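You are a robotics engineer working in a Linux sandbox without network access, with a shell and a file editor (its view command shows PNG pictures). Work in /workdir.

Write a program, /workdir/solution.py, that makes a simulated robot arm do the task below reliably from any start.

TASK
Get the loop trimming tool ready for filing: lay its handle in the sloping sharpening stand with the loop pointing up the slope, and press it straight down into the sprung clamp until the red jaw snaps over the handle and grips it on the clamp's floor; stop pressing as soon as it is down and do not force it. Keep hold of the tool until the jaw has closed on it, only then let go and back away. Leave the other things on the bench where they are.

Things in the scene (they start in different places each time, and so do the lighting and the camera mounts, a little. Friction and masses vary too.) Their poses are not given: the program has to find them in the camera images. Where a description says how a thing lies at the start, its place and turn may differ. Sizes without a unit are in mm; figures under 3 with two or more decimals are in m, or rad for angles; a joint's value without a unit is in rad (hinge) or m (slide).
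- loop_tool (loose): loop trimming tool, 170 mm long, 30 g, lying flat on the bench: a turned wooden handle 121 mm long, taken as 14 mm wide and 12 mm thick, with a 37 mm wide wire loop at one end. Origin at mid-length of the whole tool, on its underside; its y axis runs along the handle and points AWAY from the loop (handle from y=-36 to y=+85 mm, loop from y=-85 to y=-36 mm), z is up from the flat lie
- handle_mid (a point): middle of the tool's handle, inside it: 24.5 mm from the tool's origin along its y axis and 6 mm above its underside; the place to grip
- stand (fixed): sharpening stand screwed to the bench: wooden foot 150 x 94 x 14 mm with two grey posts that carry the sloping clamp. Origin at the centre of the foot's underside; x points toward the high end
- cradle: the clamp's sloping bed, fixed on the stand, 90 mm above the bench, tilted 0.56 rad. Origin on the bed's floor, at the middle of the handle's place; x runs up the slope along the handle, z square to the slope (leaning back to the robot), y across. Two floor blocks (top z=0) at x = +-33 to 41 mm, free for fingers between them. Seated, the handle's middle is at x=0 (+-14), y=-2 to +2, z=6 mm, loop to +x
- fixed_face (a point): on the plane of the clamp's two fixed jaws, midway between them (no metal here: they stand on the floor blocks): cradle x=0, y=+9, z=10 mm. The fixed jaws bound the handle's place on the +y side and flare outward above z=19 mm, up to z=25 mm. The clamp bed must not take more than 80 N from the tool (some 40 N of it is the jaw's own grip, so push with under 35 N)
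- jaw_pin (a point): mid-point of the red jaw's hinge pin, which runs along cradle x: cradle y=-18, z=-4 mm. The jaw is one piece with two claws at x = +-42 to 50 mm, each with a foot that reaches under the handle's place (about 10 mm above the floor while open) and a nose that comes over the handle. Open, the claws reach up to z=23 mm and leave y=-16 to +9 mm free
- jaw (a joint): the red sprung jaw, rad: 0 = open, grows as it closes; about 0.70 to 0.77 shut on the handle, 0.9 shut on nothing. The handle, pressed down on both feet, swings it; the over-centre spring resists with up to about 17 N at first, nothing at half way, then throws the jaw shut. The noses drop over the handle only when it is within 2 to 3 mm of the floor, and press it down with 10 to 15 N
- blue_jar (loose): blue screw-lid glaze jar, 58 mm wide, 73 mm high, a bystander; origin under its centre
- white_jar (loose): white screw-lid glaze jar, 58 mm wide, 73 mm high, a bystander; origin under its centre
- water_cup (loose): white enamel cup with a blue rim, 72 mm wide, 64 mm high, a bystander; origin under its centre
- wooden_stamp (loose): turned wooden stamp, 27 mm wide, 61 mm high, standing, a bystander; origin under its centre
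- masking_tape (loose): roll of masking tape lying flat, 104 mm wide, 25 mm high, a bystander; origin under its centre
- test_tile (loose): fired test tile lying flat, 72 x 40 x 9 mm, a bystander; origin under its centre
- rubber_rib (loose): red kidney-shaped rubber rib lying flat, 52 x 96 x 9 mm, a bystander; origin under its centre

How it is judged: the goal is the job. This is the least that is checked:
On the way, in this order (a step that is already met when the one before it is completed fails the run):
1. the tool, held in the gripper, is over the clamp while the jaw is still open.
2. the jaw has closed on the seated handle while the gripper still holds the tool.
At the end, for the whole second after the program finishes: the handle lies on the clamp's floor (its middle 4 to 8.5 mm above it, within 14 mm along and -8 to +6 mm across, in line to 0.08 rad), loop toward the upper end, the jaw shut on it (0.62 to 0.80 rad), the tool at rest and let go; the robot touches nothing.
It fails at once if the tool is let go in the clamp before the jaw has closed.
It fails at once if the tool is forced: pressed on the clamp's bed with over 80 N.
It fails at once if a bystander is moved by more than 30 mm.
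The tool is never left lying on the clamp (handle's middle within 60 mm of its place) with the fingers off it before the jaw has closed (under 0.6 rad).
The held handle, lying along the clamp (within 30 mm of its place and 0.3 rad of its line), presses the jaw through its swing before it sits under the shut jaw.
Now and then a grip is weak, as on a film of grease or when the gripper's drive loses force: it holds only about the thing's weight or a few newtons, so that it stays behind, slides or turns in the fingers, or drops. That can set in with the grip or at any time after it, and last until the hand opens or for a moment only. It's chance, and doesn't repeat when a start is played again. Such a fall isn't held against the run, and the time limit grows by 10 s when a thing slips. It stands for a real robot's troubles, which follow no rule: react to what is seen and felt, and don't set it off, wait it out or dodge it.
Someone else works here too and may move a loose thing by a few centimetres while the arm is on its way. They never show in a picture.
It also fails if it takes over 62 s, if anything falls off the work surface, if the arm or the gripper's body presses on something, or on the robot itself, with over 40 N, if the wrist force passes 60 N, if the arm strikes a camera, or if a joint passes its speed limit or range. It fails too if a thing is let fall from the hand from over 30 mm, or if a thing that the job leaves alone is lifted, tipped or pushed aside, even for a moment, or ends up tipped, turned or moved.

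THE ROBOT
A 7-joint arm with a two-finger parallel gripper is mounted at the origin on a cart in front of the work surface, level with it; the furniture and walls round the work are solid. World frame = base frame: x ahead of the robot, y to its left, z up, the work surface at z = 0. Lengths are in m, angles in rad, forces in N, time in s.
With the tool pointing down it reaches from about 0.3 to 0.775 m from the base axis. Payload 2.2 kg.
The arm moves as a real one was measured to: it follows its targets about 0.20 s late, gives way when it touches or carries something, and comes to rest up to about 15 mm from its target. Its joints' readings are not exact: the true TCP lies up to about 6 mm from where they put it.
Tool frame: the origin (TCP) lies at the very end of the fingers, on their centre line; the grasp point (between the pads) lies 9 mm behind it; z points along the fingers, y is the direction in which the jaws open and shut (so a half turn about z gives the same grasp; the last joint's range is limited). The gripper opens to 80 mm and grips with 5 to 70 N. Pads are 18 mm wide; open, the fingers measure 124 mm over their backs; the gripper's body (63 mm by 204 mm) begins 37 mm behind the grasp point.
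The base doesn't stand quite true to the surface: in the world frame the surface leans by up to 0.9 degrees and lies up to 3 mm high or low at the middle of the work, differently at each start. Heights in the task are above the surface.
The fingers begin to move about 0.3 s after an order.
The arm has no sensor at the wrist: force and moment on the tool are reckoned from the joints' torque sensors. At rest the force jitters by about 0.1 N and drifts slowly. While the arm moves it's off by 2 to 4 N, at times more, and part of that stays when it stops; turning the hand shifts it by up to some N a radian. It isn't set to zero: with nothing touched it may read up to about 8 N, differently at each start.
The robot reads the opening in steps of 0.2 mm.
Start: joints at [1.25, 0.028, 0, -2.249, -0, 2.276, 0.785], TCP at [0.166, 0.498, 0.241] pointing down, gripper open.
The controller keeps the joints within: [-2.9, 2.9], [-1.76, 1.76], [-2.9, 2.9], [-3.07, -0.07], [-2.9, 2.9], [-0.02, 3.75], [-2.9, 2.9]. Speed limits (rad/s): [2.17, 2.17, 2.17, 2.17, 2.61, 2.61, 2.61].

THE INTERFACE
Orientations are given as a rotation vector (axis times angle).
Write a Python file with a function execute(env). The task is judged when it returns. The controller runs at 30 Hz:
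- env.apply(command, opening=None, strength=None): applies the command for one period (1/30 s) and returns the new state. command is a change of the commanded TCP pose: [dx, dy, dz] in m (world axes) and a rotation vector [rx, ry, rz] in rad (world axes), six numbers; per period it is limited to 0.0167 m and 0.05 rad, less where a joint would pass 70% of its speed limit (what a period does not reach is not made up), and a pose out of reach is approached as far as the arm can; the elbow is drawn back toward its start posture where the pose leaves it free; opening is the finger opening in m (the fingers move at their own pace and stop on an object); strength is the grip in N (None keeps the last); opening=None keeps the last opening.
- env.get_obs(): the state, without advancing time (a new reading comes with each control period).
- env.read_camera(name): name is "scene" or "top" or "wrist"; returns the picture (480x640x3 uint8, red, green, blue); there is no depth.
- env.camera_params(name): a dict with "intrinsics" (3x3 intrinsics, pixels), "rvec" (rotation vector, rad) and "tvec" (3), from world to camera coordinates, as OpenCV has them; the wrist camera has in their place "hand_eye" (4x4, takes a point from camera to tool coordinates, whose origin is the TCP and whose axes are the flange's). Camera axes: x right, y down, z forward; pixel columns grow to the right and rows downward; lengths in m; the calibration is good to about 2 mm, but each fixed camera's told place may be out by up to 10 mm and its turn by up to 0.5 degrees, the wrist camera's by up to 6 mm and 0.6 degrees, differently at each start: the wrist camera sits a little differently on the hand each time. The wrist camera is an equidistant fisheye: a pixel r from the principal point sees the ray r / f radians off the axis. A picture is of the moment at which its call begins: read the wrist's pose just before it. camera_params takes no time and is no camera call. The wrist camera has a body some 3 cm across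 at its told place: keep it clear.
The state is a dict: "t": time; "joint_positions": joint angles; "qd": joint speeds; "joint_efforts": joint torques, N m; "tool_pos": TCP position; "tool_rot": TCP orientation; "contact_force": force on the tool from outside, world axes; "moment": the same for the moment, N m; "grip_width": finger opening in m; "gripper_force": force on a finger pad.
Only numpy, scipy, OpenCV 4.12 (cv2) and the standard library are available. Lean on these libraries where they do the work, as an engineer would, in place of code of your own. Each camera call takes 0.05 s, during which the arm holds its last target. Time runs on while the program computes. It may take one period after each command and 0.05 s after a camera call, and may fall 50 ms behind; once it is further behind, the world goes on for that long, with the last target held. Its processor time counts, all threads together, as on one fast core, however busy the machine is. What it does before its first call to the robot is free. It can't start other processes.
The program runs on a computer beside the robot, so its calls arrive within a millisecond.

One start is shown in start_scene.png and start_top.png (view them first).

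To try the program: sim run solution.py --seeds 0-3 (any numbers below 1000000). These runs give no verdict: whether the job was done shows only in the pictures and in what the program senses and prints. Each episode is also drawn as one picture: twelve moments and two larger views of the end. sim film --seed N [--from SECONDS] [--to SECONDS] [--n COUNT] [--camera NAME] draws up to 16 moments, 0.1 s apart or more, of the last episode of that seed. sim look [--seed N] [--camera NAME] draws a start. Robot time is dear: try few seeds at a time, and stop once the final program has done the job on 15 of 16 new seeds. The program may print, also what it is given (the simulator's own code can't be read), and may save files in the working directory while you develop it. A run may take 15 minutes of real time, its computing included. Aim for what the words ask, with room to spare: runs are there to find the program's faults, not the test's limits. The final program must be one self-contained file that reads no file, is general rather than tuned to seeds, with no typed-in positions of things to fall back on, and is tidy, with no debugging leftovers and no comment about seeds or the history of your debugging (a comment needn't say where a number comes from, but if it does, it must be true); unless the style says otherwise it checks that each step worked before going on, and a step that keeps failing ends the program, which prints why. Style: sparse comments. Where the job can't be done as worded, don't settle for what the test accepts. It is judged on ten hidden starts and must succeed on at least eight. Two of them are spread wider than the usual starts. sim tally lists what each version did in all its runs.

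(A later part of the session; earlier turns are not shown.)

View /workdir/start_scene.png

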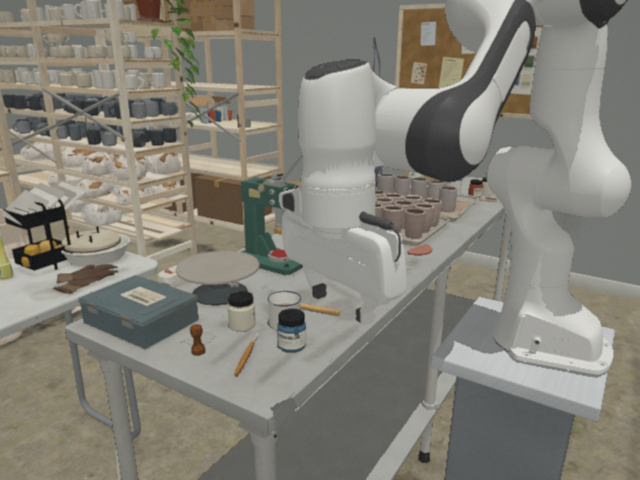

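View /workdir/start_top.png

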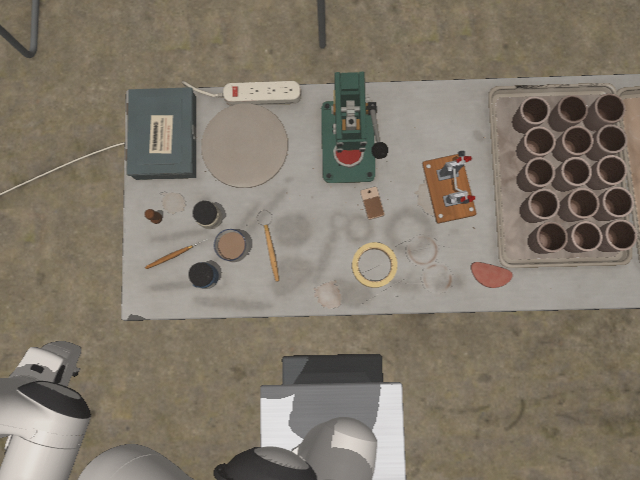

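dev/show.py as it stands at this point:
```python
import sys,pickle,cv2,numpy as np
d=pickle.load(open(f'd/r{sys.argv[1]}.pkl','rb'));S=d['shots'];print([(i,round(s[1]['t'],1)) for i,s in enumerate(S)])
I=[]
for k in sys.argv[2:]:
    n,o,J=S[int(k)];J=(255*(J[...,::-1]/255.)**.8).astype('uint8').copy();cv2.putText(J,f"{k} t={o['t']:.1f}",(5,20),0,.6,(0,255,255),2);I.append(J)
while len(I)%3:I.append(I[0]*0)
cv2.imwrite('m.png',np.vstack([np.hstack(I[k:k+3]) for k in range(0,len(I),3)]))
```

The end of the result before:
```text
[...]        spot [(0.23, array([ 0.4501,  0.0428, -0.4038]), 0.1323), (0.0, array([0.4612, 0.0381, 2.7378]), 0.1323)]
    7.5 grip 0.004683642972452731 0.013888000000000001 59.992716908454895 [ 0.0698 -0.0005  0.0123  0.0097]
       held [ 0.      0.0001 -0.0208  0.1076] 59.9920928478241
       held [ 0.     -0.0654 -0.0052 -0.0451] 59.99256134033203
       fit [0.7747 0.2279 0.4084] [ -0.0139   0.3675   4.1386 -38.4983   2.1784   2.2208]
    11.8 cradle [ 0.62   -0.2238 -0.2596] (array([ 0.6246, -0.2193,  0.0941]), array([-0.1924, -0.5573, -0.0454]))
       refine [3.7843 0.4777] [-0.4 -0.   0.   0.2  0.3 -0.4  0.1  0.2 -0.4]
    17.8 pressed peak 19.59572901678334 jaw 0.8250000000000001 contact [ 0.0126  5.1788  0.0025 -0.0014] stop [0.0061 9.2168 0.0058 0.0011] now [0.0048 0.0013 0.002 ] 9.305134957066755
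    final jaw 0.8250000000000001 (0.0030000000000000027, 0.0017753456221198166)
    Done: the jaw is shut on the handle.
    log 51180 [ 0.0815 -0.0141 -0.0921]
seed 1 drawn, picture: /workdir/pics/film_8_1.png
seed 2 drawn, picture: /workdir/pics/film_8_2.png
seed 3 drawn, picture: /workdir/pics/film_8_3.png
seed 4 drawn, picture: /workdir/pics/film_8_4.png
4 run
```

View /workdir/pics/film_8_1.png

```bash
cd /workdir; python3 dev/show.py 23872 3 4 5 6 -7 -5 -4 -3 -1; sim film --seed 1 --from 20 --to 24 --n 6 --camera wrist;  sim film --seed 2 --from 3 --to 13 --n 12 --camera scene
```

View /workdir/m.png

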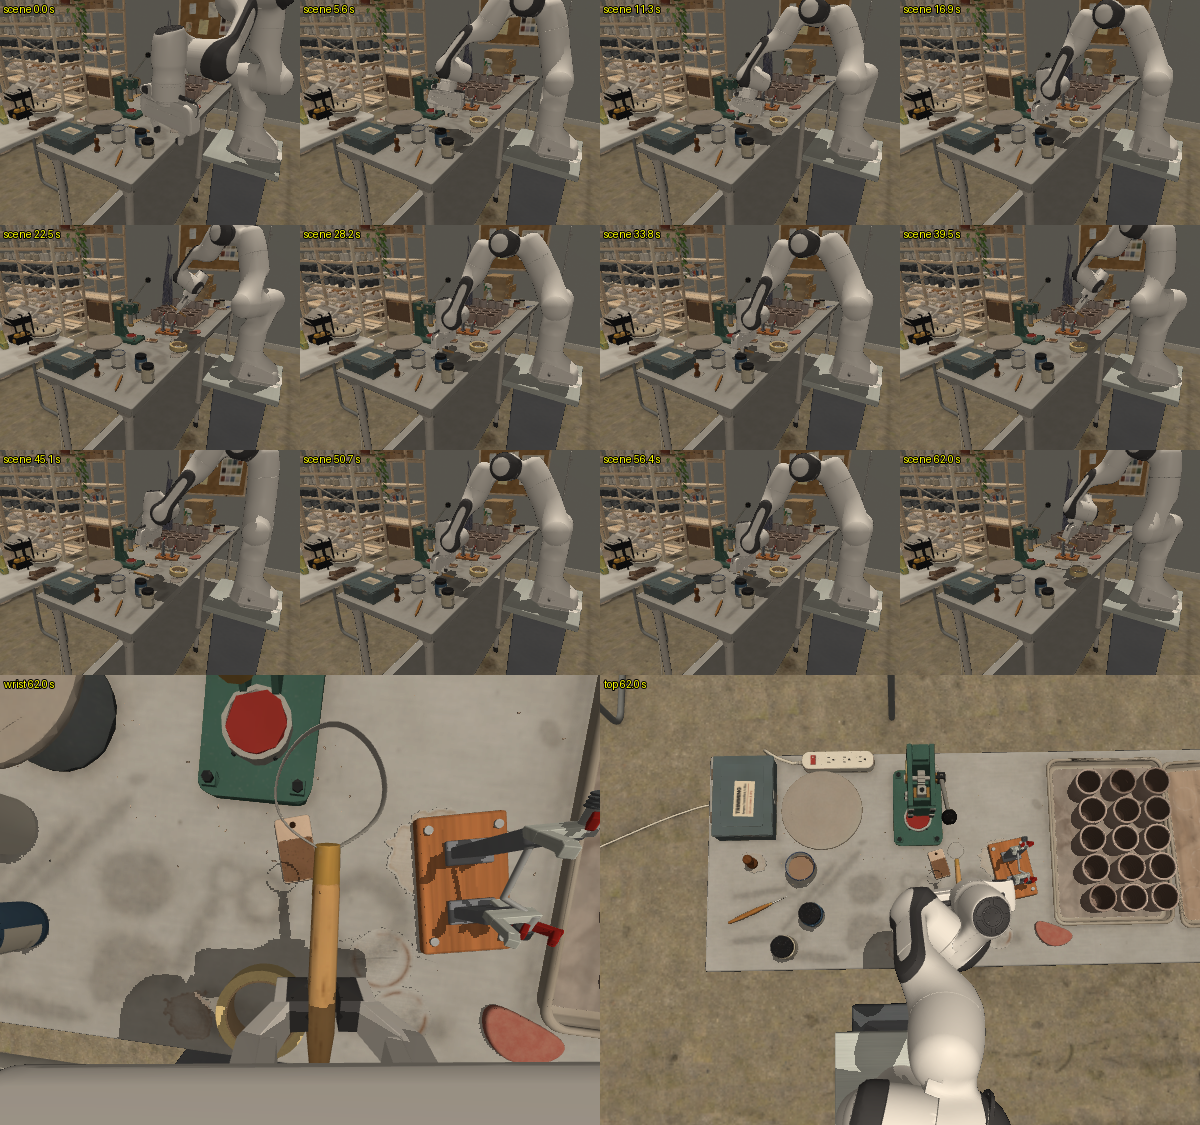

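```text
[(0, 0.0), (1, 0.2), (2, 2.3), (3, 2.3), (4, 2.4), (5, 6.8), (6, 13.8), (7, 13.9), (8, 15.2), (9, 16.4), (10, 18.3), (11, 18.9), (12, 22.6), (13, 24.0), (14, 28.4), (15, 31.0)]
picture: /workdir/pics/part_1_1.png
picture: /workdir/pics/part_2_2.png
```

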